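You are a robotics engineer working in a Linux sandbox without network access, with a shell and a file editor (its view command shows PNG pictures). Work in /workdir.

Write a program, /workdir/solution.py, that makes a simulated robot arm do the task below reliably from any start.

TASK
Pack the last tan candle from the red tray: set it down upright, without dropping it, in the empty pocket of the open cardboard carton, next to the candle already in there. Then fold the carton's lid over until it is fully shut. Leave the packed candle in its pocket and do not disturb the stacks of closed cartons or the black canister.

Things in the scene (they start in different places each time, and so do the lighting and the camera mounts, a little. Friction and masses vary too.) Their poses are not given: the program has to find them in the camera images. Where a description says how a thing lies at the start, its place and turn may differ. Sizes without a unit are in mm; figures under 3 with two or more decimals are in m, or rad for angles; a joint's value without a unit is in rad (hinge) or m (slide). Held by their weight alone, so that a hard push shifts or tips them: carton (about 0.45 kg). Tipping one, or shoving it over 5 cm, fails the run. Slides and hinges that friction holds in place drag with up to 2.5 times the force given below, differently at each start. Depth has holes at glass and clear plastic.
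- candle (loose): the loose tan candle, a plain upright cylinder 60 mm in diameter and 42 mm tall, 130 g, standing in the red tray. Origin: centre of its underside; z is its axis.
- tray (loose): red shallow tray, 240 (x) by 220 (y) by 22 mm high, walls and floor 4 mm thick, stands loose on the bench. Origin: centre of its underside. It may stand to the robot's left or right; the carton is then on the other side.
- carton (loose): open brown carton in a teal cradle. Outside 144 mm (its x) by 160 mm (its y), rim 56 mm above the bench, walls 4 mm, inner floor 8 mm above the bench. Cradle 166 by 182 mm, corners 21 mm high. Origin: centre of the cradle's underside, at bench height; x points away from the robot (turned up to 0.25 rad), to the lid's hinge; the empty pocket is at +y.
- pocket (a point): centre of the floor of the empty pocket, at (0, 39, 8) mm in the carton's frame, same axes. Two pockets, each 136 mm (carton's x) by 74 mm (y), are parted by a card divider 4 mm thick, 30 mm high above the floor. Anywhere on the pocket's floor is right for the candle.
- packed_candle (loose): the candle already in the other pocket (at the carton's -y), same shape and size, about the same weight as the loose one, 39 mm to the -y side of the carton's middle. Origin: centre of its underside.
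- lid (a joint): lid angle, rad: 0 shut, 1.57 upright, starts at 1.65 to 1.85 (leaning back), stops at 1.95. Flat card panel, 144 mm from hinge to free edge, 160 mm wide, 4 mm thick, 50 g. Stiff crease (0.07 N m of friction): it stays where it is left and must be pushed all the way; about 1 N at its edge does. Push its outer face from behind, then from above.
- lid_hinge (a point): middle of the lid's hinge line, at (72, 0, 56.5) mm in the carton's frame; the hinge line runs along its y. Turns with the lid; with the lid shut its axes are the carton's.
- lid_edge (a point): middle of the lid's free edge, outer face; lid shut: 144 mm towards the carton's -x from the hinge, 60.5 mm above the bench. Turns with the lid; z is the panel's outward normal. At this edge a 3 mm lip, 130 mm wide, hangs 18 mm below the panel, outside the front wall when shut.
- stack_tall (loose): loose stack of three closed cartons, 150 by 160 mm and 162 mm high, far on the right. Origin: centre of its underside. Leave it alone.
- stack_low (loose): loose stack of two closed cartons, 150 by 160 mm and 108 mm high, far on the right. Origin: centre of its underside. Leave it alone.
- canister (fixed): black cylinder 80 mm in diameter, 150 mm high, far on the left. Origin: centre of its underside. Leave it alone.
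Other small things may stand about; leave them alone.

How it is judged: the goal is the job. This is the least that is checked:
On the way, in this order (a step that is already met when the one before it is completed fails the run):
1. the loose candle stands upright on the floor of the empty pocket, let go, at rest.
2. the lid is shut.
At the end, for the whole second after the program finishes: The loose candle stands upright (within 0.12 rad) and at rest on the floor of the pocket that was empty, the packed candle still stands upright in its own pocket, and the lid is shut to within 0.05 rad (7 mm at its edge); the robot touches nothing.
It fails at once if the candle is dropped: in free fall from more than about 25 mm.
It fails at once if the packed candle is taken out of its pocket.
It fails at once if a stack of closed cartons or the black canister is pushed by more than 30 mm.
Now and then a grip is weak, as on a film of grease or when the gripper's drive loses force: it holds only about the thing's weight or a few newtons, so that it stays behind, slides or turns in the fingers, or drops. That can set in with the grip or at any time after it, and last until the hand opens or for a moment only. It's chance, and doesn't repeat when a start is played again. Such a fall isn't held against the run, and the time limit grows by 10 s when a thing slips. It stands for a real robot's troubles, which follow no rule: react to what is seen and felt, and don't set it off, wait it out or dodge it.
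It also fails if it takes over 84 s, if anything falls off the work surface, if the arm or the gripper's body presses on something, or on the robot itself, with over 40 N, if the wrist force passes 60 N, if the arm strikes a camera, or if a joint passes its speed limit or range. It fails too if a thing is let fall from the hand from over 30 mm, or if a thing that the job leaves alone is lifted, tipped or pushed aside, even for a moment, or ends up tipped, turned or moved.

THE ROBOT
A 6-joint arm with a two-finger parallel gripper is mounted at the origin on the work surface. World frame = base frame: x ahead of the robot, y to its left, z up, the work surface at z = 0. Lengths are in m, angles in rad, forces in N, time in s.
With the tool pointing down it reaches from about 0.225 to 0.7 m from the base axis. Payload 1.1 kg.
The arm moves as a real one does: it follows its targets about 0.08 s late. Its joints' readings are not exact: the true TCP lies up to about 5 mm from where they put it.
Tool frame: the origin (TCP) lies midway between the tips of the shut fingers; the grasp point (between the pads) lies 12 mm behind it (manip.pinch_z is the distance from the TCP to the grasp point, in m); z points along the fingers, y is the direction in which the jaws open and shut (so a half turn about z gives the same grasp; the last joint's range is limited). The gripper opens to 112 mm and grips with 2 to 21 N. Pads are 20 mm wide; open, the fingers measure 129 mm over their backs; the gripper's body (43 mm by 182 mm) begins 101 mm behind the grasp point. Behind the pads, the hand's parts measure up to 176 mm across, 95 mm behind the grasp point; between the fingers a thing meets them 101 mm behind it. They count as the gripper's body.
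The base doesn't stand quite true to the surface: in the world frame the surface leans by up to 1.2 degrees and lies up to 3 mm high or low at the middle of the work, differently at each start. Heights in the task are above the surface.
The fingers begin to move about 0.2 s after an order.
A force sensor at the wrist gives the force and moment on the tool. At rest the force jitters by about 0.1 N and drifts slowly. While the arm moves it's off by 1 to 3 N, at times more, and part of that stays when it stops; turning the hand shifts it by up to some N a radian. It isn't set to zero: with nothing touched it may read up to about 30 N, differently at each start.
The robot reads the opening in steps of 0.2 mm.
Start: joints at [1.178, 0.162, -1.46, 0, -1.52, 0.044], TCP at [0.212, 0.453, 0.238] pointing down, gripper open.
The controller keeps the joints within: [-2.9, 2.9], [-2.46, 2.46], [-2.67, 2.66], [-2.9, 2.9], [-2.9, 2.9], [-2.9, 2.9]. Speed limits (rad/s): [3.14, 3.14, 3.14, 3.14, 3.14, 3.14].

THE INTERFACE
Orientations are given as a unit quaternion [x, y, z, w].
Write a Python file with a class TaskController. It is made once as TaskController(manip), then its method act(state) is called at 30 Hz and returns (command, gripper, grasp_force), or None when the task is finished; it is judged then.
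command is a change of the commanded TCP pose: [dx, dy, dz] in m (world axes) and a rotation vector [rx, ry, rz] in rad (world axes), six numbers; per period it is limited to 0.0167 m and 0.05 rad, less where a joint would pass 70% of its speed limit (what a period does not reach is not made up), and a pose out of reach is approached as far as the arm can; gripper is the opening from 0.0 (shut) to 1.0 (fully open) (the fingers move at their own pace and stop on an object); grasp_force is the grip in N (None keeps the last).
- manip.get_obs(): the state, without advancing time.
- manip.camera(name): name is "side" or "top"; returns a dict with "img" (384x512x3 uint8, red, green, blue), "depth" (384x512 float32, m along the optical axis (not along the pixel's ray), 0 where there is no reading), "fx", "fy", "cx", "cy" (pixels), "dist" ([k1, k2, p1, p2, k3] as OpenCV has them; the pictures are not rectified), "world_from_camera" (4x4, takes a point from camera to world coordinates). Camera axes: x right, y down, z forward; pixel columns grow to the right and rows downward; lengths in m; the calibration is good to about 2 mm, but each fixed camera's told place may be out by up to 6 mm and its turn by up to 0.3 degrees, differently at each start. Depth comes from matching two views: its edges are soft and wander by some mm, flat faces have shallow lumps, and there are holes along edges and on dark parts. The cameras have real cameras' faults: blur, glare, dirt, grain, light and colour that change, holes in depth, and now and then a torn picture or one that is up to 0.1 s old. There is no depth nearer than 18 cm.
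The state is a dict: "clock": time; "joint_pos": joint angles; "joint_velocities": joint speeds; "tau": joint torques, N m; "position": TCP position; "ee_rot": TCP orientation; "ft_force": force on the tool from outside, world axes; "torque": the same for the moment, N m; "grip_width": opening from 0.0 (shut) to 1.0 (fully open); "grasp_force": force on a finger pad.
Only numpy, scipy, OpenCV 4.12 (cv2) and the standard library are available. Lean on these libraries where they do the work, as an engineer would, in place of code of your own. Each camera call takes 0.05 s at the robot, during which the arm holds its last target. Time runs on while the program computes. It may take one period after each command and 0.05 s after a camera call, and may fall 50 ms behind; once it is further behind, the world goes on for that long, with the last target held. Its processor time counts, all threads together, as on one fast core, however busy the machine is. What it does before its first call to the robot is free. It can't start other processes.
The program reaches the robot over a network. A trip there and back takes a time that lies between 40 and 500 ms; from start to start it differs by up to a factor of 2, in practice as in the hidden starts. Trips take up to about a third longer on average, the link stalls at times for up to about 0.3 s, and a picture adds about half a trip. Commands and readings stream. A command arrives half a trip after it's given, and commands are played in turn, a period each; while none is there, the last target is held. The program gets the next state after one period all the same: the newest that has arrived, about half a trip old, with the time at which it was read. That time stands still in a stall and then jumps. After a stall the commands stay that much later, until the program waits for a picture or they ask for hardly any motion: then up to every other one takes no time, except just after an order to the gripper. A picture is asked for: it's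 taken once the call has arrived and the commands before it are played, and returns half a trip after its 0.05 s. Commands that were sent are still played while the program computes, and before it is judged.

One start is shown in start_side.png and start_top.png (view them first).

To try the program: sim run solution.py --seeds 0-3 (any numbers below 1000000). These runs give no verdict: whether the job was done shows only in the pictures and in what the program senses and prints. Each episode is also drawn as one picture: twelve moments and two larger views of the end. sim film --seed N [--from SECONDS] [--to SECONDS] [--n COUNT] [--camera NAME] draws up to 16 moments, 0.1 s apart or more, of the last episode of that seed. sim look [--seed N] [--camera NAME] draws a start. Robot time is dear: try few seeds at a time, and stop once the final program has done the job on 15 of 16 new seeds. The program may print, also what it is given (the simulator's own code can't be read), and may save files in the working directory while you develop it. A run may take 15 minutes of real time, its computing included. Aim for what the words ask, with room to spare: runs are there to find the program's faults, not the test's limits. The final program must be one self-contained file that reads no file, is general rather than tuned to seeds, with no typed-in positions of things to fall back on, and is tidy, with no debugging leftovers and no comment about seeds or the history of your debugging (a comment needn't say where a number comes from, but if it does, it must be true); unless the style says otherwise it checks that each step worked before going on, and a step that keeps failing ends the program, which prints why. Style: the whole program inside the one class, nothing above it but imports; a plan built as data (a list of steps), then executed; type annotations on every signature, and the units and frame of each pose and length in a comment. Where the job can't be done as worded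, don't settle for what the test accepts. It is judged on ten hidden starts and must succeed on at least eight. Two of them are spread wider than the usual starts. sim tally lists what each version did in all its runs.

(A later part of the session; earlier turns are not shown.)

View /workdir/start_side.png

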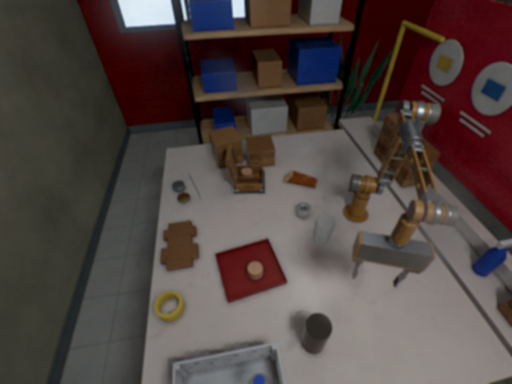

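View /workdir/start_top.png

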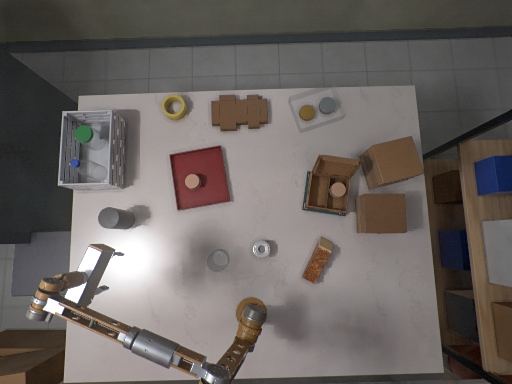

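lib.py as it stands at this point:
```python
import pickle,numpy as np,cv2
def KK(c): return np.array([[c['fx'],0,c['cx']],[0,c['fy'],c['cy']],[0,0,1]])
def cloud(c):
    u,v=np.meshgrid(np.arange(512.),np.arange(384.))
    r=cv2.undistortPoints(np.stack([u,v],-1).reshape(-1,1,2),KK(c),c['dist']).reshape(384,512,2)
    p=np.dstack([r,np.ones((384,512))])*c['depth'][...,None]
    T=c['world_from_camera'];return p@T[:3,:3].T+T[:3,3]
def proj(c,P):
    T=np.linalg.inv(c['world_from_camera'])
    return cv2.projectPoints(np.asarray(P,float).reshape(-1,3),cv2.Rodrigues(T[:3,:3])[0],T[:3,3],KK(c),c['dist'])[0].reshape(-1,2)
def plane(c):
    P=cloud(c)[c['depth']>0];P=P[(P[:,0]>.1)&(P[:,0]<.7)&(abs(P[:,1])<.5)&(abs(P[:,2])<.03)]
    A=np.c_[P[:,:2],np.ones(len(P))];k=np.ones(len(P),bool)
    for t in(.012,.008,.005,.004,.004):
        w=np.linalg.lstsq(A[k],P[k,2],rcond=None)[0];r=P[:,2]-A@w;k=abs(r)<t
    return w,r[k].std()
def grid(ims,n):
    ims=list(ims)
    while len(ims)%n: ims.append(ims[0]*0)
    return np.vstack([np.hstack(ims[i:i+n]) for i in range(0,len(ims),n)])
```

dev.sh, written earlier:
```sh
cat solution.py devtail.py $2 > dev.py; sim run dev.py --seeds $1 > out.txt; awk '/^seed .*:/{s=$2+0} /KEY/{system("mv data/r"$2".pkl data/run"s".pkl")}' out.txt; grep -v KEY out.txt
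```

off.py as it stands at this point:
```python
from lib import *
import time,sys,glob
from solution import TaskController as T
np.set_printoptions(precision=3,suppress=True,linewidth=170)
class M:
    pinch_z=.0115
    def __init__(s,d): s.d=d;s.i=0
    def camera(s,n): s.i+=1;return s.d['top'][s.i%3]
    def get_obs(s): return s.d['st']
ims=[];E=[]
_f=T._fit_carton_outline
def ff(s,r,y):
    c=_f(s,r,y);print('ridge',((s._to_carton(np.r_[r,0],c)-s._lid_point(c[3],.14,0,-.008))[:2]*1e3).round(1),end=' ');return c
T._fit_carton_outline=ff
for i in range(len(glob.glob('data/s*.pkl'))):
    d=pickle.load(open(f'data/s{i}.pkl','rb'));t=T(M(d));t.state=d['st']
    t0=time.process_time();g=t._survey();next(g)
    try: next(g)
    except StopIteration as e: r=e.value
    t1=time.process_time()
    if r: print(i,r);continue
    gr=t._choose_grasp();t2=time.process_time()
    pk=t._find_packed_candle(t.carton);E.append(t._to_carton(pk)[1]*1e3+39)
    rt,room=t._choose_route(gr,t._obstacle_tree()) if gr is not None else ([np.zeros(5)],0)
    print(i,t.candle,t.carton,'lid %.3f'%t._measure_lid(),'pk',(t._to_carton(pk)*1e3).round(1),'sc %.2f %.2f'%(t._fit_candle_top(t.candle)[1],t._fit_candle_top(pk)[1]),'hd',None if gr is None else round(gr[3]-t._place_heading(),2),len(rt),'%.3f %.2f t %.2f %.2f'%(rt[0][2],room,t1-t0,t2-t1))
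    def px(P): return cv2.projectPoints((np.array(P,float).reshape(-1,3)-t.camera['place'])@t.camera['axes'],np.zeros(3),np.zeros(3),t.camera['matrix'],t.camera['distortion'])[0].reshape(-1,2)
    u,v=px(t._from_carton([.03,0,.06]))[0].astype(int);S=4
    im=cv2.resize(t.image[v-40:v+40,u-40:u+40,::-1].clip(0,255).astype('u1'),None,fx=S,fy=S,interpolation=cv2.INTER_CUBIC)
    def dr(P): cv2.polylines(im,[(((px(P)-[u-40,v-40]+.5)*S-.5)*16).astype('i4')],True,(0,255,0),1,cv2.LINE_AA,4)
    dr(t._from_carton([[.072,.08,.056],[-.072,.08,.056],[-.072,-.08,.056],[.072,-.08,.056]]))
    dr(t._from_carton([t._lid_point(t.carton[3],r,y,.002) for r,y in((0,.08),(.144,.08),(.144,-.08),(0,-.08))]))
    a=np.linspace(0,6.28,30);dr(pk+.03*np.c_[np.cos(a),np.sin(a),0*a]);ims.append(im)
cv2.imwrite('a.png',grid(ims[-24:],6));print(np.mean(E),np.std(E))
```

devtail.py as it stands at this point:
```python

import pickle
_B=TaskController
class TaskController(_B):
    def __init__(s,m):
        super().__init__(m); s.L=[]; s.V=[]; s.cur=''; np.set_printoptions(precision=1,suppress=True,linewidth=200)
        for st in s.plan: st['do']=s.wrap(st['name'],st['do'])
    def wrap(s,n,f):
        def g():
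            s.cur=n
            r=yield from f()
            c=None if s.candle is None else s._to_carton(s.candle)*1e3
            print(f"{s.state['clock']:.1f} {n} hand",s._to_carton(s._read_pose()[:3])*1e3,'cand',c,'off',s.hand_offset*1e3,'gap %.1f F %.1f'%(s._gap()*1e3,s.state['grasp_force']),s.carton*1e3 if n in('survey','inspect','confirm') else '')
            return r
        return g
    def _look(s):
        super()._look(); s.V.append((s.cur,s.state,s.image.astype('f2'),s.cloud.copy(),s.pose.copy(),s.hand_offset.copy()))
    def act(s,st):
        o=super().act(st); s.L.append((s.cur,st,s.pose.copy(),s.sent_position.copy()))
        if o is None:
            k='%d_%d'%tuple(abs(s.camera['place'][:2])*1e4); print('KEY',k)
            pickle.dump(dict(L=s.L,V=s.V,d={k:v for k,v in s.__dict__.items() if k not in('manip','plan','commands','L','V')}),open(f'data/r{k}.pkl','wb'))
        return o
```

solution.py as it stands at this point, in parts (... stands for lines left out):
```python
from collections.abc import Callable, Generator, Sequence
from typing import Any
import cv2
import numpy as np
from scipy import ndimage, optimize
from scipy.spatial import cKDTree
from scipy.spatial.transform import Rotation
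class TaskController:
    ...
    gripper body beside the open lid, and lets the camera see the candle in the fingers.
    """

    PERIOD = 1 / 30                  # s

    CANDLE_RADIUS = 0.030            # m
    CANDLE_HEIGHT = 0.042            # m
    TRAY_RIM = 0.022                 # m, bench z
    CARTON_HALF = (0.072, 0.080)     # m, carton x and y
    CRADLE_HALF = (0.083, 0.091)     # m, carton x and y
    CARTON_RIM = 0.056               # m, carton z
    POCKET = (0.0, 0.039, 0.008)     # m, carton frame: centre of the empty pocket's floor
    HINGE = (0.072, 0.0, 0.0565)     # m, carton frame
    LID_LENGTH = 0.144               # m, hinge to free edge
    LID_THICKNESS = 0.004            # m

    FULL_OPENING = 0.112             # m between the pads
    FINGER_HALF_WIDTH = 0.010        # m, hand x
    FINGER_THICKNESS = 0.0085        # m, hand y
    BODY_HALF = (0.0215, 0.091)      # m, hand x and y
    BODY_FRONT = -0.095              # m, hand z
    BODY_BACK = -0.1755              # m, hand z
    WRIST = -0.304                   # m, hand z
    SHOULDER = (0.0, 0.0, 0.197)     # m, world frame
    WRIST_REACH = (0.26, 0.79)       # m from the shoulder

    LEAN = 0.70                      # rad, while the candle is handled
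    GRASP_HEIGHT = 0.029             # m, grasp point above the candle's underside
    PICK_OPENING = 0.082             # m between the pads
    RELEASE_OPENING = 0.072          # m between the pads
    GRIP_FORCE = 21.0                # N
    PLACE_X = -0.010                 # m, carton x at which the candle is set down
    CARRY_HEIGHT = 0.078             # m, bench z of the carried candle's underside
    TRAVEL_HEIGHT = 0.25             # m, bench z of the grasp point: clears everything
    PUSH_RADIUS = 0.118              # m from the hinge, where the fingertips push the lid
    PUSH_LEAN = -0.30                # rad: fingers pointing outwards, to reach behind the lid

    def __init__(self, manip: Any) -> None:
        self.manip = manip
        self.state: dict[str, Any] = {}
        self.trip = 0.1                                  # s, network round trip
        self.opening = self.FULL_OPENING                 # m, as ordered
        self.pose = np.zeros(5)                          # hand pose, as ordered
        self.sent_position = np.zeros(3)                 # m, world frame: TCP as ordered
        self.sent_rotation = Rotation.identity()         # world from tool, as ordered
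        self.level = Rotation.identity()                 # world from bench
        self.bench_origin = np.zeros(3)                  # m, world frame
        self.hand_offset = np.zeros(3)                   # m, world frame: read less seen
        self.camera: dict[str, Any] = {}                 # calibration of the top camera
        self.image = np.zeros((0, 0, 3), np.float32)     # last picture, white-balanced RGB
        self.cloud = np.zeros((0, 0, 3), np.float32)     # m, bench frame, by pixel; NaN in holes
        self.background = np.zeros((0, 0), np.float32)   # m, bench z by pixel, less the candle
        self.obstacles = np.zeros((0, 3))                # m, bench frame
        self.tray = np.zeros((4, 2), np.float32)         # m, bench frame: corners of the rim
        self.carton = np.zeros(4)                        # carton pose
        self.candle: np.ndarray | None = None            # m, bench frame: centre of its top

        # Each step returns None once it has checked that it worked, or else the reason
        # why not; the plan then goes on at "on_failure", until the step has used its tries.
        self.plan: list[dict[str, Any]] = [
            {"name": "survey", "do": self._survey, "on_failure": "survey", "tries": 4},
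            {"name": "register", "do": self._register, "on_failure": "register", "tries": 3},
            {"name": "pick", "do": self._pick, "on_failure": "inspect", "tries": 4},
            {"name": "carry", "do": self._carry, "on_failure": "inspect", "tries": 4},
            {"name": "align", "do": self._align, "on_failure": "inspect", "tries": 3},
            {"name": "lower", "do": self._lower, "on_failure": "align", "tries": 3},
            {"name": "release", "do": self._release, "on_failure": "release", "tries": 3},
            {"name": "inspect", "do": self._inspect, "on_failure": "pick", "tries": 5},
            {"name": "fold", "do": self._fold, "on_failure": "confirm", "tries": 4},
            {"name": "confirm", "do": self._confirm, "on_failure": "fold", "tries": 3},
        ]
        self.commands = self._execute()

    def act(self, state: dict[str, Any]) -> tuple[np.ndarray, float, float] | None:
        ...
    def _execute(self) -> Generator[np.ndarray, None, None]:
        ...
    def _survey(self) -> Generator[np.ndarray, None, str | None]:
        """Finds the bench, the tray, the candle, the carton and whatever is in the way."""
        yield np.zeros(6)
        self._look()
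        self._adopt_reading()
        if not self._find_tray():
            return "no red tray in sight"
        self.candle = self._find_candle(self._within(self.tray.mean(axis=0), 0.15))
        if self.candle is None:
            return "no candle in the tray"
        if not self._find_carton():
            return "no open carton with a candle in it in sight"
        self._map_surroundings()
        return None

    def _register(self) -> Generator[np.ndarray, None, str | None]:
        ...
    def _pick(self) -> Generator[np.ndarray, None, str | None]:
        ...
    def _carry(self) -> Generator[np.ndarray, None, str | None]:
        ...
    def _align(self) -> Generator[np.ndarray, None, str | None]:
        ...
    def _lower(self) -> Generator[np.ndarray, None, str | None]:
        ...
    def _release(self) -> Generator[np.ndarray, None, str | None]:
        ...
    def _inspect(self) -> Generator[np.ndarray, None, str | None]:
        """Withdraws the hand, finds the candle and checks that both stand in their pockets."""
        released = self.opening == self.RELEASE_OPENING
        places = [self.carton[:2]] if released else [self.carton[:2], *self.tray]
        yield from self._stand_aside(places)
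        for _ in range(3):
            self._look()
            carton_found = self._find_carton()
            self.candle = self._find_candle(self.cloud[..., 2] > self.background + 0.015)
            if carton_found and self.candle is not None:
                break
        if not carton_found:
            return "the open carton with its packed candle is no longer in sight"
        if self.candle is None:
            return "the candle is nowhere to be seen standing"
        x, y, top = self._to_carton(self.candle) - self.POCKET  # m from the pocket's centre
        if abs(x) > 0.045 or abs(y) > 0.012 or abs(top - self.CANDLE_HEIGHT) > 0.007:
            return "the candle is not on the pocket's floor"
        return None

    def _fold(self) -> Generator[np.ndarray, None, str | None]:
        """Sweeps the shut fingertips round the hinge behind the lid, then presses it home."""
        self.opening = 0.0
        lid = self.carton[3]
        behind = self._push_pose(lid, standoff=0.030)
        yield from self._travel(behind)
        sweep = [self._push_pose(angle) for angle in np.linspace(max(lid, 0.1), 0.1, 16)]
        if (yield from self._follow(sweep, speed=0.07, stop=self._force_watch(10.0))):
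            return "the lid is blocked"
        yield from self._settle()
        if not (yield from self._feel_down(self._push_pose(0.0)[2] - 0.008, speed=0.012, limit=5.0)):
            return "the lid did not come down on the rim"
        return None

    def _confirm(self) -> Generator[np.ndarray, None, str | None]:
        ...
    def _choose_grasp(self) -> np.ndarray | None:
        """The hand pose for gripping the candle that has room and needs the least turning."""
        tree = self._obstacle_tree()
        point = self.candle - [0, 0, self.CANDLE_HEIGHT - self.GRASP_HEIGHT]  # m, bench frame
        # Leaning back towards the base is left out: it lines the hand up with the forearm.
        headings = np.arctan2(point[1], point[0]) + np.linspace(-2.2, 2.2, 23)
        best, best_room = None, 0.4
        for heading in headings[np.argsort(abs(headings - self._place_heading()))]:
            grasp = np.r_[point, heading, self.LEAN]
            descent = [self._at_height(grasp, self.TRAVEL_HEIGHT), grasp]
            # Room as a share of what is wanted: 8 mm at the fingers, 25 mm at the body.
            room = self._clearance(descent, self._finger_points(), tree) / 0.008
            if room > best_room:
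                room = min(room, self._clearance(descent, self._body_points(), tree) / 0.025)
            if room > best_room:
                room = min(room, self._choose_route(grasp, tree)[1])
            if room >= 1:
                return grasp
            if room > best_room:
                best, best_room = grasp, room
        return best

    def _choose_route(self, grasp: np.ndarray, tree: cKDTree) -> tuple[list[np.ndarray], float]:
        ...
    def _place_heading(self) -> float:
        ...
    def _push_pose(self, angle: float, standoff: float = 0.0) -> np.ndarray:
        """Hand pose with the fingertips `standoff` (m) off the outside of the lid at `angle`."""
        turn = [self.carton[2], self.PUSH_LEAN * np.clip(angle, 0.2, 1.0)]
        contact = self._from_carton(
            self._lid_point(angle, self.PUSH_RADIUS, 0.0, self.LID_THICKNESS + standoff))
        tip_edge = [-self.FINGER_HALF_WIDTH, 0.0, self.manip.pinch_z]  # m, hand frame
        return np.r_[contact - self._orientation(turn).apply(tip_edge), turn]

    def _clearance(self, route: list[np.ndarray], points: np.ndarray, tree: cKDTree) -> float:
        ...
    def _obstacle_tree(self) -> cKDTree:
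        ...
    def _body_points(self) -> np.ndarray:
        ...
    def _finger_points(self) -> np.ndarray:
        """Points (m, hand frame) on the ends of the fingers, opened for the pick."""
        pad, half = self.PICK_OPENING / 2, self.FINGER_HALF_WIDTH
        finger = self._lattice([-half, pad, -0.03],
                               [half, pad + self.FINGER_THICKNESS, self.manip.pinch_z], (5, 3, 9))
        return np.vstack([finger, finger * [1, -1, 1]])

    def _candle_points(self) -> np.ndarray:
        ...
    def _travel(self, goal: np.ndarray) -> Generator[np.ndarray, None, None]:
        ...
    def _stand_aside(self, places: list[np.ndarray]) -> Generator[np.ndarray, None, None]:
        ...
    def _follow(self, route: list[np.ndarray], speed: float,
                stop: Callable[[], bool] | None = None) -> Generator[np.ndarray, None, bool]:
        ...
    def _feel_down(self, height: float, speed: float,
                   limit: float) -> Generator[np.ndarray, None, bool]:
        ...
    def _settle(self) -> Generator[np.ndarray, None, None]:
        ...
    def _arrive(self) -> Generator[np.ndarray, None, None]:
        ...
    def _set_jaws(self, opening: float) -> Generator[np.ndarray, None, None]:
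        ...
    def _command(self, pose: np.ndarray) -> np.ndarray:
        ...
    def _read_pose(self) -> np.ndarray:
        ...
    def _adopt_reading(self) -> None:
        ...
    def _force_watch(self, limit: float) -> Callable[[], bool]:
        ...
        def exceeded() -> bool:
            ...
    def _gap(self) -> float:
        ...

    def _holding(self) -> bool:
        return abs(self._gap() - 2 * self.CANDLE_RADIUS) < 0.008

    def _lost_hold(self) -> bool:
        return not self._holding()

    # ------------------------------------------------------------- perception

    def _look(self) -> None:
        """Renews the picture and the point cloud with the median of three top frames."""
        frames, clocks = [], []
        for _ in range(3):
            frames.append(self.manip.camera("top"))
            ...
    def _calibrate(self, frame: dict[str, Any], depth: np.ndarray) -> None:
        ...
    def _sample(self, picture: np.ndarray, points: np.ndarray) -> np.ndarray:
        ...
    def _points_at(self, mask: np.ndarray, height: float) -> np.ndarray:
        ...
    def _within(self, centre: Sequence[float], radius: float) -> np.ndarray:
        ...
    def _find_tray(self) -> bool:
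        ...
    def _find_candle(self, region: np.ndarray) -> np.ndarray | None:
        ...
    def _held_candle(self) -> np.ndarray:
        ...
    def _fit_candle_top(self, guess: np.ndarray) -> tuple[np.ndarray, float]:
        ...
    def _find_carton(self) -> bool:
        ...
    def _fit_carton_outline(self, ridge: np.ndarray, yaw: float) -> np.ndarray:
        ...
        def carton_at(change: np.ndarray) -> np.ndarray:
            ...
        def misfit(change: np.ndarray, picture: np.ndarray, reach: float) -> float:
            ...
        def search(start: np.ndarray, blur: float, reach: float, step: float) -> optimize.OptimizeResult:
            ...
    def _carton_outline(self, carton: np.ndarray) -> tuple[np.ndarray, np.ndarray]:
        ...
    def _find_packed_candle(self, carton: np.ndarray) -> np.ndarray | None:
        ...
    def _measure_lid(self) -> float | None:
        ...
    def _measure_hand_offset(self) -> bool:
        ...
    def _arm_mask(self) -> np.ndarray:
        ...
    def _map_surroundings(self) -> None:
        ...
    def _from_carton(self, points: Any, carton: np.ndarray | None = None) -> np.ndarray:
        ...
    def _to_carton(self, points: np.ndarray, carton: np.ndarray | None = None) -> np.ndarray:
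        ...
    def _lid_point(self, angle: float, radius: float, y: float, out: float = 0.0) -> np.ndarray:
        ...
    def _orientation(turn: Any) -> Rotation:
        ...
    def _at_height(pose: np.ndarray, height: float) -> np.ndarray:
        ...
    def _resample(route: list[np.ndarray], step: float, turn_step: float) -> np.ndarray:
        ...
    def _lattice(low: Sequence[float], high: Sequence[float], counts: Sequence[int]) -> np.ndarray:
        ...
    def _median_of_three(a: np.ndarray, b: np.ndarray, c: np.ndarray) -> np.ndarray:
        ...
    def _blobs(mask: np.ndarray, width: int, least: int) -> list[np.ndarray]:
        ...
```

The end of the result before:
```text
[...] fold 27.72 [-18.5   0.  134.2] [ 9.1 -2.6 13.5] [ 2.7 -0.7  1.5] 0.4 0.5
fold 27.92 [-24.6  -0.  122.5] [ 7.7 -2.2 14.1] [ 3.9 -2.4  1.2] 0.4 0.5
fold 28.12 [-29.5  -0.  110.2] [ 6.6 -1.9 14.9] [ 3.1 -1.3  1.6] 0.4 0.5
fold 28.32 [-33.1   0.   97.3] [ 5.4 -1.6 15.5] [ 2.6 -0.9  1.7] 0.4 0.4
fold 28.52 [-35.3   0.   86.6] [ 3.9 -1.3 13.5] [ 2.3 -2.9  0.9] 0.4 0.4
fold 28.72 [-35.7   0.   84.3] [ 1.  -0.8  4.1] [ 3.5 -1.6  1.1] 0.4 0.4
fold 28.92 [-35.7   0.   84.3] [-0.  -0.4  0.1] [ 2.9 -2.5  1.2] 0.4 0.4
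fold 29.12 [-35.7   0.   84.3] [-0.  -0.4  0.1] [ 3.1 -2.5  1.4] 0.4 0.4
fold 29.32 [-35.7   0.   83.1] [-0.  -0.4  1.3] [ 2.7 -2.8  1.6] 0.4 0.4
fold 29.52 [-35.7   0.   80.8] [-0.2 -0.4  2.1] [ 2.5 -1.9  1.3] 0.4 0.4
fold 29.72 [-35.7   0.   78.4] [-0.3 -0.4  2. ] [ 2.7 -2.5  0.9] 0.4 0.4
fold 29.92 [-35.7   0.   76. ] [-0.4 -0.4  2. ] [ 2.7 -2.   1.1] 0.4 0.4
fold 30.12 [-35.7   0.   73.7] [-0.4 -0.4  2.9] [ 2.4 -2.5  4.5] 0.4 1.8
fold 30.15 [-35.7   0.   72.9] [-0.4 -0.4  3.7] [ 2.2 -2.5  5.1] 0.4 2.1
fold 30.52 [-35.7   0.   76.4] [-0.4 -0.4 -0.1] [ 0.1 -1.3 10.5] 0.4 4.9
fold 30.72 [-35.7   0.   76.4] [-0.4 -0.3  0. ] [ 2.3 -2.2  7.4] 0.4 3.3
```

```bash
cd /workdir; cat > v6.py <<'E'
from lib import *
from scipy.spatial.transform import Rotation as R
log,pics=pickle.load(open('data/kin.pkl','rb'))
ims=[]
for i,ax,val in ((9,0,.0215),(9,0,.010),(11,1,.091),(11,1,-.091)):
    st,t,s=pics[i];c=t[0]
    a,z=np.meshgrid(np.arange(-110,110,.5)/1e3,np.arange(20,-220,-.5)/1e3)
    L=np.zeros(a.shape+(3,));L[...,ax]=val;L[...,1-ax]=a;L[...,2]=z
    uv=proj(c,R.from_quat(st['ee_rot']).apply(L.reshape(-1,3))+st['position']).reshape(a.shape+(2,)).astype('f4')
    im=cv2.remap(c['img'][...,::-1].copy(),uv,None,cv2.INTER_CUBIC)
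    for zz in(0,112.5,187): cv2.line(im,(0,int(40+2*zz)),(200,int(40+2*zz)),(0,255,0))
    ims.append(im)
cv2.imwrite('a.png',grid(ims,4))
E
python3 v6.py; grep -n "def \|LEAN" solution.py | head -60
```

View /workdir/a.png

```text
51:    LEAN = 0.70                      # rad, while the candle is handled
60:    PUSH_LEAN = -0.30                # rad: fingers pointing outwards, to reach behind the lid
62:    def __init__(self, manip: Any) -> None:
98:    def act(self, state: dict[str, Any]) -> tuple[np.ndarray, float, float] | None:
105:    def _execute(self) -> Generator[np.ndarray, None, None]:
126:    def _survey(self) -> Generator[np.ndarray, None, str | None]:
141:    def _register(self) -> Generator[np.ndarray, None, str | None]:
146:                np.r_[share * self.candle[:2], self.TRAVEL_HEIGHT, np.pi / 2, self.LEAN])
152:    def _pick(self) -> Generator[np.ndarray, None, str | None]:
169:    def _carry(self) -> Generator[np.ndarray, None, str | None]:
176:    def _align(self) -> Generator[np.ndarray, None, str | None]:
192:    def _lower(self) -> Generator[np.ndarray, None, str | None]:
207:    def _release(self) -> Generator[np.ndarray, None, str | None]:
212:    def _inspect(self) -> Generator[np.ndarray, None, str | None]:
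232:    def _fold(self) -> Generator[np.ndarray, None, str | None]:
246:    def _confirm(self) -> Generator[np.ndarray, None, str | None]:
258:    def _choose_grasp(self) -> np.ndarray | None:
266:            grasp = np.r_[point, heading, self.LEAN]
280:    def _choose_route(self, grasp: np.ndarray, tree: cKDTree) -> tuple[list[np.ndarray], float]:
282:        turn = [self._place_heading(), self.LEAN]
306:    def _place_heading(self) -> float:
310:    def _push_pose(self, angle: float, standoff: float = 0.0) -> np.ndarray:
312:        turn = [self.carton[2], self.PUSH_LEAN * np.clip(angle, 0.2, 1.0)]
318:    def _clearance(self, route: list[np.ndarray], points: np.ndarray, tree: cKDTree) -> float:
328:    def _obstacle_tree(self) -> cKDTree:
340:    def _body_points(self) -> np.ndarray:
347:    def _finger_points(self) -> np.ndarray:
354:    def _candle_points(self) -> np.ndarray:
358:        return self._orientation([0.0, self.LEAN]).inv().apply(edge)
362:    def _travel(self, goal: np.ndarray) -> Generator[np.ndarray, None, None]:
369:    def _stand_aside(self, places: list[np.ndarray]) -> Generator[np.ndarray, None, None]:
374:        lean = self.LEAN / 2 if heading > bearing else 0.0
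378:    def _follow(self, route: list[np.ndarray], speed: float,
396:    def _feel_down(self, height: float, speed: float,
408:    def _settle(self) -> Generator[np.ndarray, None, None]:
415:    def _arrive(self) -> Generator[np.ndarray, None, None]:
425:    def _set_jaws(self, opening: float) -> Generator[np.ndarray, None, None]:
435:    def _command(self, pose: np.ndarray) -> np.ndarray:
444:    def _read_pose(self) -> np.ndarray:
452:    def _adopt_reading(self) -> None:
458:    def _force_watch(self, limit: float) -> Callable[[], bool]:
462:        def exceeded() -> bool:
467:    def _gap(self) -> float:
471:    def _holding(self) -> bool:
474:    def _lost_hold(self) -> bool:
479:    def _look(self) -> None:
496:    def _calibrate(self, frame: dict[str, Any], depth: np.ndarray) -> None:
522:    def _sample(self, picture: np.ndarray, points: np.ndarray) -> np.ndarray:
530:    def _points_at(self, mask: np.ndarray, height: float) -> np.ndarray:
535:    def _within(self, centre: Sequence[float], radius: float) -> np.ndarray:
539:    def _find_tray(self) -> bool:
553:    def _find_candle(self, region: np.ndarray) -> np.ndarray | None:
567:    def _held_candle(self) -> np.ndarray:
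573:    def _fit_candle_top(self, guess: np.ndarray) -> tuple[np.ndarray, float]:
600:    def _find_carton(self) -> bool:
615:    def _fit_carton_outline(self, ridge: np.ndarray, yaw: float) -> np.ndarray:
625:        def carton_at(change: np.ndarray) -> np.ndarray:
631:        def misfit(change: np.ndarray, picture: np.ndarray, reach: float) -> float:
642:        def search(start: np.ndarray, blur: float, reach: float, step: float) -> optimize.OptimizeResult:
652:    def _carton_outline(self, carton: np.ndarray) -> tuple[np.ndarray, np.ndarray]:
```

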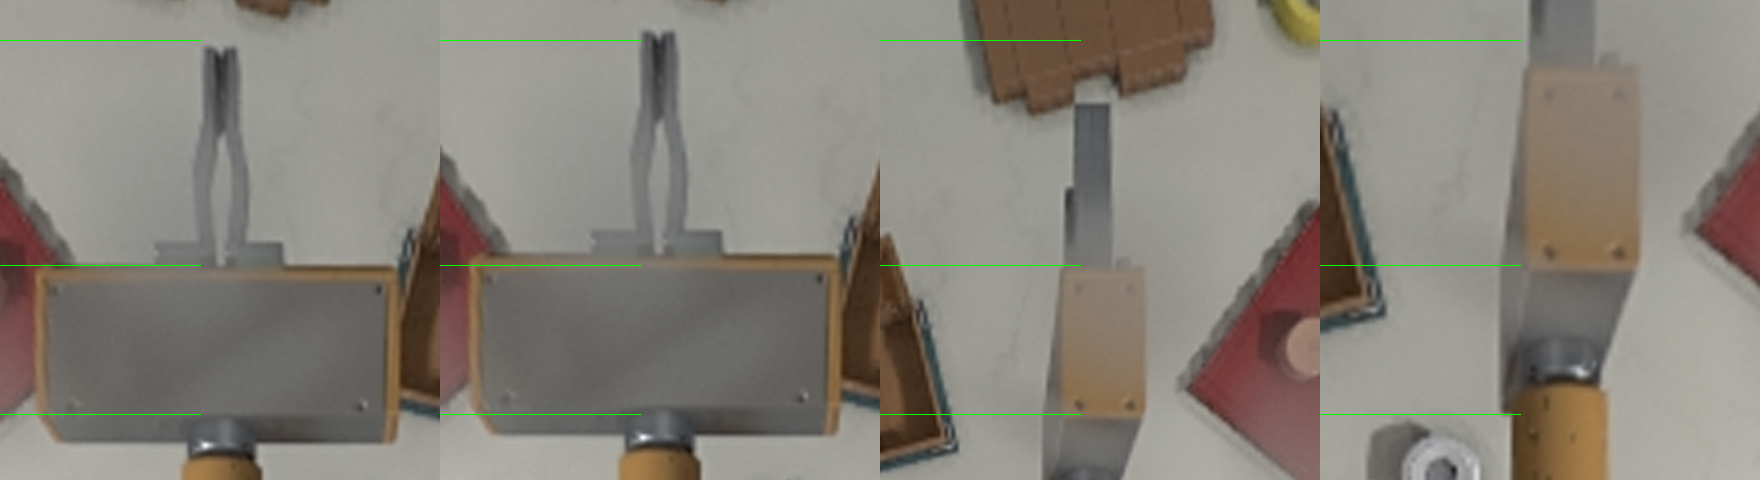

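```bash
cd /workdir; cat > ed.py <<'E'
s=open('solution.py').read()
def rep(a,b,n=1):
    global s
    assert s.count(a)>=1,a
    s=s.replace(a,b)
def fn(a,b,new):
    global s
    i=s.index(a);j=s.index(b,i);s=s[:i]+new+s[j:]
rep("    LEAN = 0.70                      # rad, while the candle is handled","    LEANS = (0.70, 0.60, 0.50)       # rad, for handling the candle, best first")
rep("self.LEAN","self.lean")
rep("    BODY_HALF =","    FINGER_END = 0.016               # m, hand z\n    BODY_HALF =")
rep("0.0, self.manip.pinch_z]  # m, hand frame","0.0, self.FINGER_END]  # m, hand frame")
rep("self.FINGER_THICKNESS, self.manip.pinch_z]","self.FINGER_THICKNESS, self.FINGER_END]")
rep("    TRAY_RIM =","    TRAY_FLOOR = 0.004               # m, bench z\n    TRAY_RIM =")
rep("CARRY_HEIGHT = 0.078","CARRY_HEIGHT = 0.086")
rep("        self.pose = np.zeros(5) ","        self.lean = self.LEANS[0]                        # rad, while handling the candle\n        self.pose = np.zeros(5) ")
fn('            {"name": "pick"','            {"name": "release"','''            {"name": "pick", "do": self._pick, "on_failure": "inspect", "tries": 4},
            {"name": "carry", "do": self._carry, "on_failure": "check hold", "tries": 4},
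            {"name": "check hold", "do": self._check_hold, "on_failure": "inspect", "tries": 4},
            {"name": "align", "do": self._align, "on_failure": "check hold", "tries": 4},
            {"name": "lower", "do": self._lower, "on_failure": "check hold", "tries": 4},
''')
rep('''            return "no candle in the tray"
''','''            return "no candle in the tray"
        self.candle[2] = self.TRAY_FLOOR + self.CANDLE_HEIGHT
''')
rep("self._find_candle(self._within(self.tray.mean(axis=0), 0.15))","self._find_candle(self._tray_mask())")
rep('''        self._map_surroundings()
''','''        self._map_surroundings()
        self.lean = self._choose_lean()
''')
fn("    def _register(","    def _release(",'''    def _register(self) -> Generator[np.ndarray, None, str | None]:
        """Shows the hand to the camera, to learn by how much the two disagree."""
        self.opening = self.PICK_OPENING
        towards = self.candle[:2] / np.linalg.norm(self.candle[:2])
        for place in (0.5 * towards, (0.42, 0.0)):  # m, bench x and y
            yield from self._travel(np.r_[place, self.TRAVEL_HEIGHT, np.pi / 2, self.LEANS[0]])
            self._look()
            if self._measure_hand_offset():
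                return None
        return "the camera cannot make out the gripper's body"

    def _pick(self) -> Generator[np.ndarray, None, str | None]:
        """Comes down around the candle and grips it."""
        self.opening = self.PICK_OPENING
        if self.candle is None:
            return "there is no standing candle to pick"
        grasp = self._choose_grasp()
        if grasp is None:
            return "there is no room for the hand around the candle"
        above = self._at_height(grasp, grasp[2] + 0.05)
        yield from self._travel(above)
        self._look()
        if self._measure_hand_offset():
            yield from self._follow([above], speed=0.05)
        if (yield from self._feel_down(grasp[2], speed=0.05, limit=6.0)):
            return "the fingers met something on the way down"
        yield from self._set_jaws(0.0)
        gap, force = self._gap(), self.state["grasp_force"]
        if abs(gap - 2 * self.CANDLE_RADIUS) > 0.005 or force < self.GRIP_FORCE / 2:
            yield from self._set_jaws(self.PICK_OPENING)
            return f"no firm grip on the candle ({1000 * gap:.0f} mm, {force:.1f} N)"
        return None

    def _carry(self) -> Generator[np.ndarray, None, str | None]:
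        """Lifts the candle and takes it, as low as is safe, to above the empty pocket."""
        route, _ = self._choose_route(self.pose, self._obstacle_tree())
        yield from self._follow(route, speed=0.18, stop=self._hand_empty)
        yield from self._arrive()
        return "the candle slipped on the way" if self._hand_empty() else None

    def _check_hold(self) -> Generator[np.ndarray, None, str | None]:
        """Goes on to set the candle down only if it is still between the fingers."""
        yield np.zeros(6)
        return "the hand is empty" if self._hand_empty() else None

    def _align(self) -> Generator[np.ndarray, None, str | None]:
        """Moves the held candle until the camera sees it over the middle of the pocket."""
        target = np.array([self.PLACE_X, self.POCKET[1], 0.0])  # m, carton frame
        for tolerance in (0.0015, 0.002, 0.0025, 0.003):        # m, carton y; twice that in x
            self._look()
            if self._hand_empty():
                return "the candle slipped above the pocket"
            self._measure_hand_offset()
            self.candle = self._held_candle()
            x, y, _ = self._to_carton(self.candle) - target
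            if abs(x) < 2 * tolerance and abs(y) < tolerance:
                return None
            shift = (self._from_carton(target) - self.candle)[:2]  # m, bench x and y
            yield from self._follow([self.pose + np.r_[shift, 0, 0, 0]], speed=0.05)
            yield from self._settle()
        return "the candle will not line up with the pocket"

    def _lower(self) -> Generator[np.ndarray, None, str | None]:
        """Lowers the candle until the wrist feels the pocket's floor."""
        hover = self.pose
        # m, bench z of the grasp point once the candle stands on the floor
        floor = hover[2] - (self.candle[2] - self.CANDLE_HEIGHT - self.POCKET[2])
        if not (yield from self._feel_down(floor + 0.006, speed=0.045, limit=6.0)):
            yield from self._feel_down(floor - 0.012, speed=0.010, limit=2.5)
        # In a weak grip the floor slides the candle up unfelt; it is down all the same.
        if self.pose[2] < floor + 0.009:
            return None
        yield from self._follow([hover], speed=0.08)
        yield from self._settle()
        return "the candle slipped or met something above the pocket's floor"

''')
rep('''        if (yield from self._follow(sweep, speed=0.07, stop=self._force_watch(10.0))):''','''        if (yield from self._follow(sweep, speed=0.07, stop=self._watch(10.0))):''')
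rep('''        if not (yield from self._feel_down(self._push_pose(0.0)[2] - 0.008, speed=0.012, limit=5.0)):''','''        past_shut = self._push_pose(0.0)[2] - 0.010  # m, bench z
        if not (yield from self._feel_down(past_shut, speed=0.012, limit=4.0)):''')
fn("    def _feel_down(","    def _settle(",'''    def _feel_down(self, height: float, speed: float,
                   limit: float) -> Generator[np.ndarray, None, bool]:
        """Descends at `speed` (m/s) to `height` (m, bench z) and comes to rest.

        Stops early and returns True if it meets a lasting force of `limit` (N) or loses its load.
        """
        met, still_met = self._watch(limit), self._watch(limit / 2)
        for _ in range(3):
            if not (yield from self._follow([self._at_height(self.pose, height)], speed, met)):
                yield from self._settle()
                return met()
            # The orders ran ahead of the arm: take them back to where the force was felt.
            for z in np.linspace(self.pose[2], self._read_pose()[2], 4)[1:]:
                yield self._command(self._at_height(self.pose, z))
            yield from self._settle()
            if still_met():
                break
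        return True

''')
fn("    def _force_watch(","    def _gap(",'''    def _watch(self, limit: float) -> Callable[[], bool]:
        """A test of whether, since now, the wrist force changed by `limit` (N) or the candle fell."""
        rest = np.array(self.state["ft_force"])
        loaded = self.opening == 0.0 and not self._hand_empty()

        def tripped() -> bool:
            pushed = np.linalg.norm(self.state["ft_force"] - rest) > limit
            return pushed or (loaded and self._hand_empty())

        return tripped

''')
fn("    def _holding(","    # ------------------------------------------------------------- perception",'''    def _hand_empty(self) -> bool:
        """Whether the fingers have shut further than a candle between them would allow."""
        return self._gap() < 0.9 * self.CANDLE_HEIGHT

''')
rep('''    def _choose_grasp(''','''    def _choose_lean(self) -> float:
        """The lean (rad) at which the body best clears the things beside the carton."""
        tree, rooms = cKDTree(self.obstacles), []
        point = self._from_carton([self.PLACE_X, self.POCKET[1], self.GRASP_HEIGHT])  # m, bench frame
        for lean in self.LEANS:
            down = np.r_[point, self._place_heading(), lean]
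            descent = [self._at_height(down, self.TRAVEL_HEIGHT), down]
            rooms.append(min(0.015, self._clearance(descent, self._body_points(), tree)))
        return self.LEANS[np.argmax(rooms)]

    def _choose_grasp(''')
rep('''        best, best_room = None, 0.4
''','''        slope = self._candle_slope()
        if np.linalg.norm(slope) > 0.22:
            # It has fallen askew: jaws that shut along the slope turn it upright again.
            headings = headings[abs(np.cos(headings - np.arctan2(slope[1], slope[0]))) < 0.25]
        best, best_room = None, 0.4
''')
fn("    def _find_candle(","    def _held_candle(",'''    def _tray_mask(self) -> np.ndarray:
        """Mask of the pixels inside the tray's outline."""
        sides = np.diff(self.tray[:3], axis=0)  # m, bench frame
        shares = (self.cloud[..., :2] - self.tray.mean(axis=0)) @ np.linalg.inv(sides)
        return abs(shares).max(axis=2) < 0.5

    def _find_candle(self, region: np.ndarray) -> np.ndarray | None:
        """Centre of the top (m, bench frame) of a candle standing in the masked `region`."""
        height = self.cloud[..., 2]
        best, best_score = None, 0.0
        for blob in self._blobs(region & (height > 0.03) & (height < 0.11), width=7, least=50):
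            top, score = self._fit_candle_top(np.median(self.cloud[blob], axis=0))
            if score > best_score:
                best, best_score = top, score
        return best

    def _candle_slope(self) -> np.ndarray:
        """Rise of the loose candle's top per unit of bench x and y, as last inspected."""
        points = self.cloud[self._within(self.candle, 0.022)] - self.candle
        points = points[abs(points[:, 2]) < 0.02]
        return np.linalg.lstsq(np.c_[points[:, :2], np.ones(len(points))], points[:, 2], rcond=None)[0][:2]

''')
rep("        slope = self._candle_slope()\n        if np.linalg.norm(slope) > 0.22:","        if np.linalg.norm(self.slope) > 0.22:")
rep("np.arctan2(slope[1], slope[0])","np.arctan2(*self.slope[::-1])")
rep(", as last inspected","")
rep('''            return "the candle is nowhere to be seen standing"
''','''            return "the candle is nowhere to be seen standing"
        self.slope = self._candle_slope()
''')
rep('''centre of its top

''','''centre of its top
        self.slope = np.zeros(2)                         # of its top, along bench x and y

''')
open('solution.py','w').write(s)
E
python3 ed.py; sed -i "s/'lid %.3f'%t._measure_lid()/t.lean,t._candle_slope()/" off.py; OMP_NUM_THREADS=1 python3 off.py | cut -c18-
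sed -i "s/s.carton\*1e3 if n/(s.carton*1e3,s.slope*100,s.lean) if n/" devtail.py
cat > inj.py <<'E'

class TaskController(TaskController):
    done=False;until=0
    def act(s,st):
        o=super().act(st)
        if o and s.cur=='carry' and not s.done:
            p=s._read_pose()
            if cv2.pointPolygonTest(s.tray,(float(p[0]),float(p[1])),True)<45 and p[2]>.1: s.done=True; s.until=st['clock']+.25; print('INJECT')
        if o and st['clock']<s.until: o=(o[0],.6,o[2])
        return o
E
sh dev.sh 8-10 inj.py
```

```text
 0 [0.5   0.301 0.046] [ 0.452 -0.204 -0.243  1.766] 0.7 [ 0.045 -0.067] pk [ 17.6 -36.7  50. ] sc 0.97 0.96 hd 0.01 4 0.115 1.50 t 0.11 0.01
 1 [ 0.571 -0.253  0.046] [0.452 0.103 0.23  1.737] 0.7 [-0.043 -0.109] pk [-21.6 -36.5  49.4] sc 0.96 0.95 hd -0.02 5 0.115 1.50 t 0.11 0.01
 [0.436 0.257 0.046] [ 0.556 -0.233 -0.202  1.795] 0.7 [-0.1   -0.099] pk [  5.6 -36.6  49.6] sc 0.97 0.98 hd -0.04 4 0.115 1.50 t 0.10 0.01
 3 [ 0.435 -0.305  0.046] [0.508 0.129 0.053 1.815] 0.7 [-0.125 -0.117] pk [-13.1 -38.9  48.2] sc 0.97 0.98 hd -0.03 4 0.115 1.50 t 0.11 0.01
 4 [0.615 0.235 0.046] [ 0.486 -0.27  -0.227  1.85 ] 0.7 [ 0.124 -0.109] pk [  2.2 -39.   51.4] sc 0.97 0.98 hd 0.42 4 0.115 1.50 t 0.12 0.01
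 5 [ 0.47  -0.111  0.046] [ 0.368  0.246 -0.077  1.764] 0.7 [-0.003  0.002] pk [ 19.1 -39.2  49.1] sc 0.95 0.98 hd 0.07 5 0.115 1.50 t 0.11 0.01
 [0.673 0.124 0.046] [ 0.443 -0.263 -0.09   1.711] 0.7 [ 0.156 -0.081] pk [-14.2 -42.4  50.5] sc 0.96 0.97 hd 0.3 4 0.115 1.50 t 0.12 0.01
 7 [ 0.457 -0.193  0.046] [ 0.542  0.146 -0.111  1.837] 0.7 [ 0.124 -0.088] pk [ -0.3 -38.1  47.3] sc 0.98 0.97 hd -0.06 4 0.115 1.50 t 0.12 0.01
 8 [0.463 0.277 0.046] [ 0.467 -0.111  0.113  1.771] 0.7 [-0.082  0.125] pk [ -1.7 -43.3  51.5] sc 0.97 0.96 hd 0.05 4 0.115 1.50 t 0.11 0.01
 [ 0.428 -0.281  0.046] [0.404 0.169 0.154 1.801] 0.7 [0.011 0.007] pk [ -3.7 -38.3  49.8] sc 0.96 0.97 hd -0.11 4 0.115 1.50 t 0.11 0.01
0 [0.474 0.279 0.046] [ 0.487 -0.24  -0.186  1.817] 0.7 [-0.089  0.068] pk [ 18.4 -37.5  47.7] sc 0.97 0.96 hd -0.05 4 0.115 1.50 t 0.11 0.01
1 [0.32  0.289 0.046] [ 0.545 -0.271 -0.237  1.751] 0.7 [0.16  0.037] pk [  4.1 -39.4  49.4] sc 0.97 0.97 hd 0.0 4 0.115 1.50 t 0.11 0.01
2 [ 0.528 -0.249  0.046] [ 0.38   0.214 -0.142  1.851] 0.7 [0.006 0.093] pk [ 16.  -41.7  46. ] sc 0.97 0.98 hd -0.07 5 0.115 1.50 t 0.11 0.02
 13 [ 0.561 -0.236  0.046] [ 0.569  0.279 -0.078  1.687] 0.7 [0.12  0.203] pk [ 19.  -40.2  47.6] sc 0.97 0.97 hd -0.09 5 0.115 1.50 t 0.12 0.01
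 14 [ 0.453 -0.17   0.046] [0.401 0.134 0.186 1.804] 0.7 [-0.08   0.072] pk [  5.3 -38.8  49.2] sc 0.97 0.98 hd 0.09 4 0.115 1.32 t 0.11 0.01
5 [0.448 0.246 0.046] [ 0.512 -0.214 -0.241  1.707] 0.7 [ 0.19  -0.057] pk [ 20.3 -38.   48.8] sc 0.97 0.98 hd -0.03 4 0.115 1.50 t 0.11 0.01
 16 [ 0.574 -0.157  0.046] [ 0.59   0.196 -0.051  1.713] 0.7 [-0.033  0.025] pk [ 12.5 -40.4  47.5] sc 0.98 0.98 hd 0.01 5 0.115 1.50 t 0.11 0.01
7 [0.449 0.289 0.046] [ 0.522 -0.213 -0.074  1.78 ] 0.7 [-0.117 -0.068] pk [-20.1 -39.1  49.6] sc 0.97 0.97 hd 0.08 4 0.115 1.50 t 0.11 0.01
8 [ 0.528 -0.102  0.046] [ 0.42   0.266 -0.16   1.795] 0.7 [ 0.038 -0.058] pk [-17.2 -39.1  47.8] sc 0.95 0.92 hd -0.0 5 0.115 1.50 t 0.10 0.01
 19 [ 0.566 -0.153  0.046] [ 0.552  0.21  -0.191  1.745] 0.7 [-0.011 -0.071] pk [ 16.2 -39.3  50.4] sc 0.97 0.98 hd -0.04 5 0.115 1.50 t 0.10 0.01
 20 [ 0.519 -0.32   0.046] [0.407 0.178 0.028 1.65 ] 0.7 [0.097 0.072] pk [ -3.3 -39.9  49.8] sc 0.97 0.97 hd 0.05 5 0.115 1.47 t 0.10 0.01
1 [0.412 0.168 0.046] [ 0.527 -0.245 -0.222  1.705] 0.7 [ 0.054 -0.145] pk [  8.8 -40.4  48.6] sc 0.98 0.95 hd 0.04 4 0.115 1.50 t 0.10 0.01
 ] 22 [ 0.417 -0.287  0.046] [0.481 0.271 0.127 1.704] 0.7 [0.044 0.106] pk [  1.5 -37.3  47.8] sc 0.97 0.96 hd -0.1 4 0.115 1.50 t 0.10 0.01
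 23 [0.386 0.184 0.046] [ 0.54  -0.21  -0.214  1.822] 0.7 [0.01  0.019] pk [  1.6 -41.1  51.1] sc 0.97 0.99 hd 0.09 4 0.115 1.50 t 0.10 0.01
02 1.7324508217241732
seed 8: ran (68.22 s, 0.37 s of it while the program computed)
  peaks (forces smoothed over 0.04 s; joint_speed as a share of its limit): {'wrist_N': 20.37, 'joint_speed': 0.25}
  printed:
    0.5 survey hand [-192.1  591.7  245.1] cand [ 41.1 385.8  46. ] off [0. 0. 0.] gap 112.1 F 0.0 (array([ 467.2, -111.3,  115.4, 1773.3]), array([0., 0.]), 0.7)
    3.8 register hand [  1.6 370.8 254.1] cand [ 41.1 385.8  46. ] off [ 2.1  0.2 -5.4] gap 82.0 F 0.0 
    8.8 pick hand [ 41.1 385.6  33. ] cand [ 41.1 385.8  46. ] off [ 4.2  1.7 -5. ] gap 59.6 F 21.0 
    INJECT
    10.8 carry hand [  6.6 216.6 116.5] cand [ 41.1 385.8  46. ] off [ 4.2  1.7 -5. ] gap 0.4 F 0.0 
    10.8 s: step 'carry' failed: the candle slipped on the way.
    10.8 check hold hand [  6.5 216.3 116.4] cand [ 41.1 385.8  46. ] off [ 4.2  1.7 -5. ] gap 0.4 F 0.0 
    10.8 s: step 'check hold' failed: the hand is empty.
    14.5 inspect hand [-282.4  579.   250. ] cand [ 55.9 318.2  45.3] off [ 4.2  1.7 -5. ] gap 0.4 F 0.0 (array([ 467.7, -110.9,  112. , 1770.5]), array([16.1,  5.3]), 0.7)
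    14.5 s: step 'inspect' failed: the candle is not on the pocket's floor.
    21.2 pick hand [ 56.  318.   32.2] cand [ 55.9 318.2  45.3] off [ 0.6 -2.4 -4.5] gap 59.6 F 21.0 
    24.0 carry hand [-10.   38.4 115.5] cand [ 55.9 318.2  45.3] off [ 0.6 -2.4 -4.5] gap 59.6 F 21.0 
    24.0 check hold hand [-10.   38.5 115.5] cand [ 55.9 318.2  45.3] off [ 0.6 -2.4 -4.5] gap 59.6 F 21.0 
    25.8 align hand [ -9.9  35.1 115.7] cand [-10.5  38.2 125.9] off [ 3.9  0.3 -5.3] gap 59.6 F 21.0 
    29.8 lower hand [-9.4 35.1 37.4] cand [-10.5  38.2 125.9] off [ 3.9  0.3 -5.3] gap 59.6 F 21.0 
    30.6 release hand [-10.3  35.6  35.4] cand [-10.5  38.2 125.9] off [ 3.9  0.3 -5.3] gap 72.1 F 0.0 
    33.6 inspect hand [-11.8 254.4 250. ] cand [-11.1  38.4  49.9] off [ 3.9  0.3 -5.3] gap 72.1 F 0.0 (array([ 467.6, -111.1,  111.6, 1773.1]), array([-4.6, 12.2]), 0.7)
    40.1 fold hand [-29.3   0.1 115.7] cand [-11.1  38.4  49.9] off [ 3.9  0.3 -5.3] gap 0.4 F 4.5 
    40.1 s: step 'fold' failed: the lid is blocked.
    43.0 confirm hand [-11.8 254.1 249.7] cand [-11.1  38.4  49.9] off [ 3.9  0.3 -5.3] gap 0.4 F 0.0 (array([ 467.6, -111.1,  111.6, 1773.1]), array([-4.6, 12.2]), 0.7)
    43.0 s: step 'confirm' failed: the lid is not in sight.
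    52.0 fold hand [-36.1   0.   67. ] cand [-11.1  38.4  49.9] off [ 3.9  0.3 -5.3] gap 0.4 F 0.0 
    52.0 s: step 'fold' failed: the lid did not come down on the rim.
    54.9 confirm hand [-11.8 254.2 250. ] cand [-11.1  38.4  49.9] off [ 3.9  0.3 -5.3] gap 0.4 F 0.0 (array([ 467.6, -111.1,  111.6, 1773.1]), array([-4.6, 12.2]), 0.7)
    54.9 s: step 'confirm' failed: the lid is not in sight.
    63.8 fold hand [-35.9   0.1  67.1] cand [-11.1  38.4  49.9] off [ 3.9  0.3 -5.3] gap 0.4 F 0.0 
    63.8 s: step 'fold' failed: the lid did not come down on the rim.
    66.8 confirm hand [-11.7 254.3 250. ] cand [-11.1  38.4  49.9] off [ 3.9  0.3 -5.3] gap 0.4 F 0.0 (array([ 467.6, -111.1,  111.6, 1773.1]), array([-4.6, 12.2]), 0.7)
    66.8 s: step 'confirm' failed: the lid is not in sight.
    Giving up: 'confirm' has failed 3 times.
seed 9: ran (49.44 s, 0.41 s of it while the program computed)
  peaks (forces smoothed over 0.04 s; joint_speed as a share of its limit): {'wrist_N': 6.83, 'joint_speed': 0.22}
  printed:
    0.4 survey hand [-153.2  308.5  247. ] cand [ -45.  -448.5   46. ] off [0. 0. 0.] gap 112.1 F 0.0 (array([ 404.5,  169.5,  151.9, 1800.5]), array([0., 0.]), 0.7)
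    4.8 register hand [ -47.3 -434.6  255. ] cand [ -45.  -448.5   46. ] off [-3.2 -7.2 -4.8] gap 82.0 F 0.0 
    9.1 pick hand [ -44.8 -448.4   33.1] cand [ -45.  -448.5   46. ] off [-3.2 -7.2 -4.8] gap 59.8 F 21.0 
    INJECT
    11.7 carry hand [ -50.2 -288.5  114.3] cand [ -45.  -448.5   46. ] off [-3.2 -7.2 -4.8] gap 0.4 F 0.0 
    11.7 s: step 'carry' failed: the candle slipped on the way.
    11.7 check hold hand [ -50.2 -288.6  114.3] cand [ -45.  -448.5   46. ] off [-3.2 -7.2 -4.8] gap 0.4 F 0.0 
    11.7 s: step 'check hold' failed: the hand is empty.
    16.2 inspect hand [-110.2  214.   249.9] cand [ -32.  -387.8   45.7] off [-3.2 -7.2 -4.8] gap 0.4 F 0.0 (array([ 404.5,  169.9,  150.1, 1801.7]), array([-2.7, -4. ]), 0.7)
    16.2 s: step 'inspect' failed: the candle is not on the pocket's floor.
    23.0 pick hand [ -31.3 -388.1   32.6] cand [ -32.  -387.8   45.7] off [-3.2 -7.2 -4.8] gap 59.8 F 21.0 
    27.0 carry hand [ -9.9  39.9 114.8] cand [ -32.  -387.8   45.7] off [-3.2 -7.2 -4.8] gap 59.8 F 21.0 
    27.0 check hold hand [ -9.8  39.8 114.9] cand [ -32.  -387.8   45.7] off [-3.2 -7.2 -4.8] gap 59.8 F 21.0 
    28.6 align hand [ -9.9  39.4 113.3] cand [ -9.1  38.3 127.5] off [-2.7 -4.3 -3.2] gap 59.8 F 21.0 
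    32.5 lower hand [-9.6 39.1 35. ] cand [ -9.1  38.3 127.5] off [-2.7 -4.3 -3.2] gap 59.8 F 21.0 
    33.2 release hand [-10.1  39.6  33.4] cand [ -9.1  38.3 127.5] off [-2.7 -4.3 -3.2] gap 72.1 F 0.0 
    36.0 inspect hand [-111.8  214.5  250.2] cand [-9.6 36.4 50.1] off [-2.7 -4.3 -3.2] gap 72.1 F 0.0 (array([ 404.9,  169.9,  149. , 1798.1]), array([-13.1,   4.1]), 0.7)
    45.2 fold hand [-34.6   0.1  73.9] cand [-9.6 36.4 50.1] off [-2.7 -4.3 -3.2] gap 0.4 F 2.5 
    48.0 confirm hand [-111.5  214.3  250. ] cand [-9.6 36.4 50.1] off [-2.7 -4.3 -3.2] gap 0.4 F 0.0 (array([404.9, 169.9, 149. ,  -7.6]), array([-13.1,   4.1]), 0.7)
    Done: the candle is packed and the lid is shut.
seed 10: ran (46.68 s, 0.42 s of it while the program computed)
  peaks (forces smoothed over 0.04 s; joint_speed as a share of its limit): {'wrist_N': 6.46, 'joint_speed': 0.35}
  printed:
    0.5 survey hand [-406.7  629.4  237.5] cand [-109.8  508.2   46. ] off [0. 0. 0.] gap 112.1 F 0.0 (array([ 486.3, -240.2, -189.3, 1821.5]), array([0., 0.]), 0.7)
    3.9 register hand [-147.7  476.1  250.4] cand [-109.8  508.2   46. ] off [ 0.6 -2.3 -0.7] gap 82.0 F 0.0 
    8.5 pick hand [-110.   508.4   33. ] cand [-109.8  508.2   46. ] off [ 0.6 -2.3 -0.7] gap 59.8 F 21.0 
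    INJECT
    10.4 carry hand [-65.8 347.9 116.4] cand [-109.8  508.2   46. ] off [ 0.6 -2.3 -0.7] gap 0.4 F 0.0 
    10.4 s: step 'carry' failed: the candle slipped on the way.
    10.5 check hold hand [-65.8 347.8 116.3] cand [-109.8  508.2   46. ] off [ 0.6 -2.3 -0.7] gap 0.4 F 0.0 
    10.5 s: step 'check hold' failed: the hand is empty.
    14.1 inspect hand [-458.5  594.6  250. ] cand [-87.7 449.8  47.6] off [ 0.6 -2.3 -0.7] gap 0.4 F 0.0 (array([ 486.5, -240.8, -181.7, 1818. ]), array([15.9, -0.8]), 0.7)
    14.1 s: step 'inspect' failed: the candle is not on the pocket's floor.
    20.1 pick hand [-87.8 450.   34.6] cand [-87.7 449.8  47.6] off [ 0.6 -2.3 -0.7] gap 59.6 F 21.0 
    24.4 carry hand [-10.6  37.3 115.1] cand [-87.7 449.8  47.6] off [ 0.6 -2.3 -0.7] gap 59.6 F 21.0 
    24.5 check hold hand [-10.7  37.3 115.1] cand [-87.7 449.8  47.6] off [ 0.6 -2.3 -0.7] gap 59.6 F 21.0 
    24.9 align hand [-14.2  35.9 113.2] cand [-12.8  39.2 120. ] off [ 4.2 -1.8  1.2] gap 59.6 F 21.0 
    29.0 lower hand [-13.4  35.7  38.7] cand [-12.8  39.2 120. ] off [ 4.2 -1.8  1.2] gap 59.6 F 21.0 
    29.8 release hand [-14.9  36.6  36.6] cand [-12.8  39.2 120. ] off [ 4.2 -1.8  1.2] gap 72.1 F 0.0 
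    33.0 inspect hand [-89.9 268.9 250.1] cand [-13.5  38.3  45.7] off [ 4.2 -1.8  1.2] gap 72.1 F 0.0 (array([ 486.5, -240.3, -188.1, 1817.4]), array([ 7.6, -8.1]), 0.7)
    42.2 fold hand [-34.4  -0.2  75.5] cand [-13.5  38.3  45.7] off [ 4.2 -1.8  1.2] gap 0.4 F 2.6 
    45.2 confirm hand [-89.9 269.3 249.9] cand [-13.5  38.3  45.7] off [ 4.2 -1.8  1.2] gap 0.4 F 0.0 (array([ 486.5, -240.3, -188.1,  -13.6]), array([ 7.6, -8.1]), 0.7)
    Done: the candle is packed and the lid is shut.
seed 8 drawn, picture: /workdir/pics/film_34_8.png
seed 9 drawn, picture: /workdir/pics/film_34_9.png
seed 10 drawn, picture: /workdir/pics/film_34_10.png
3 run
```

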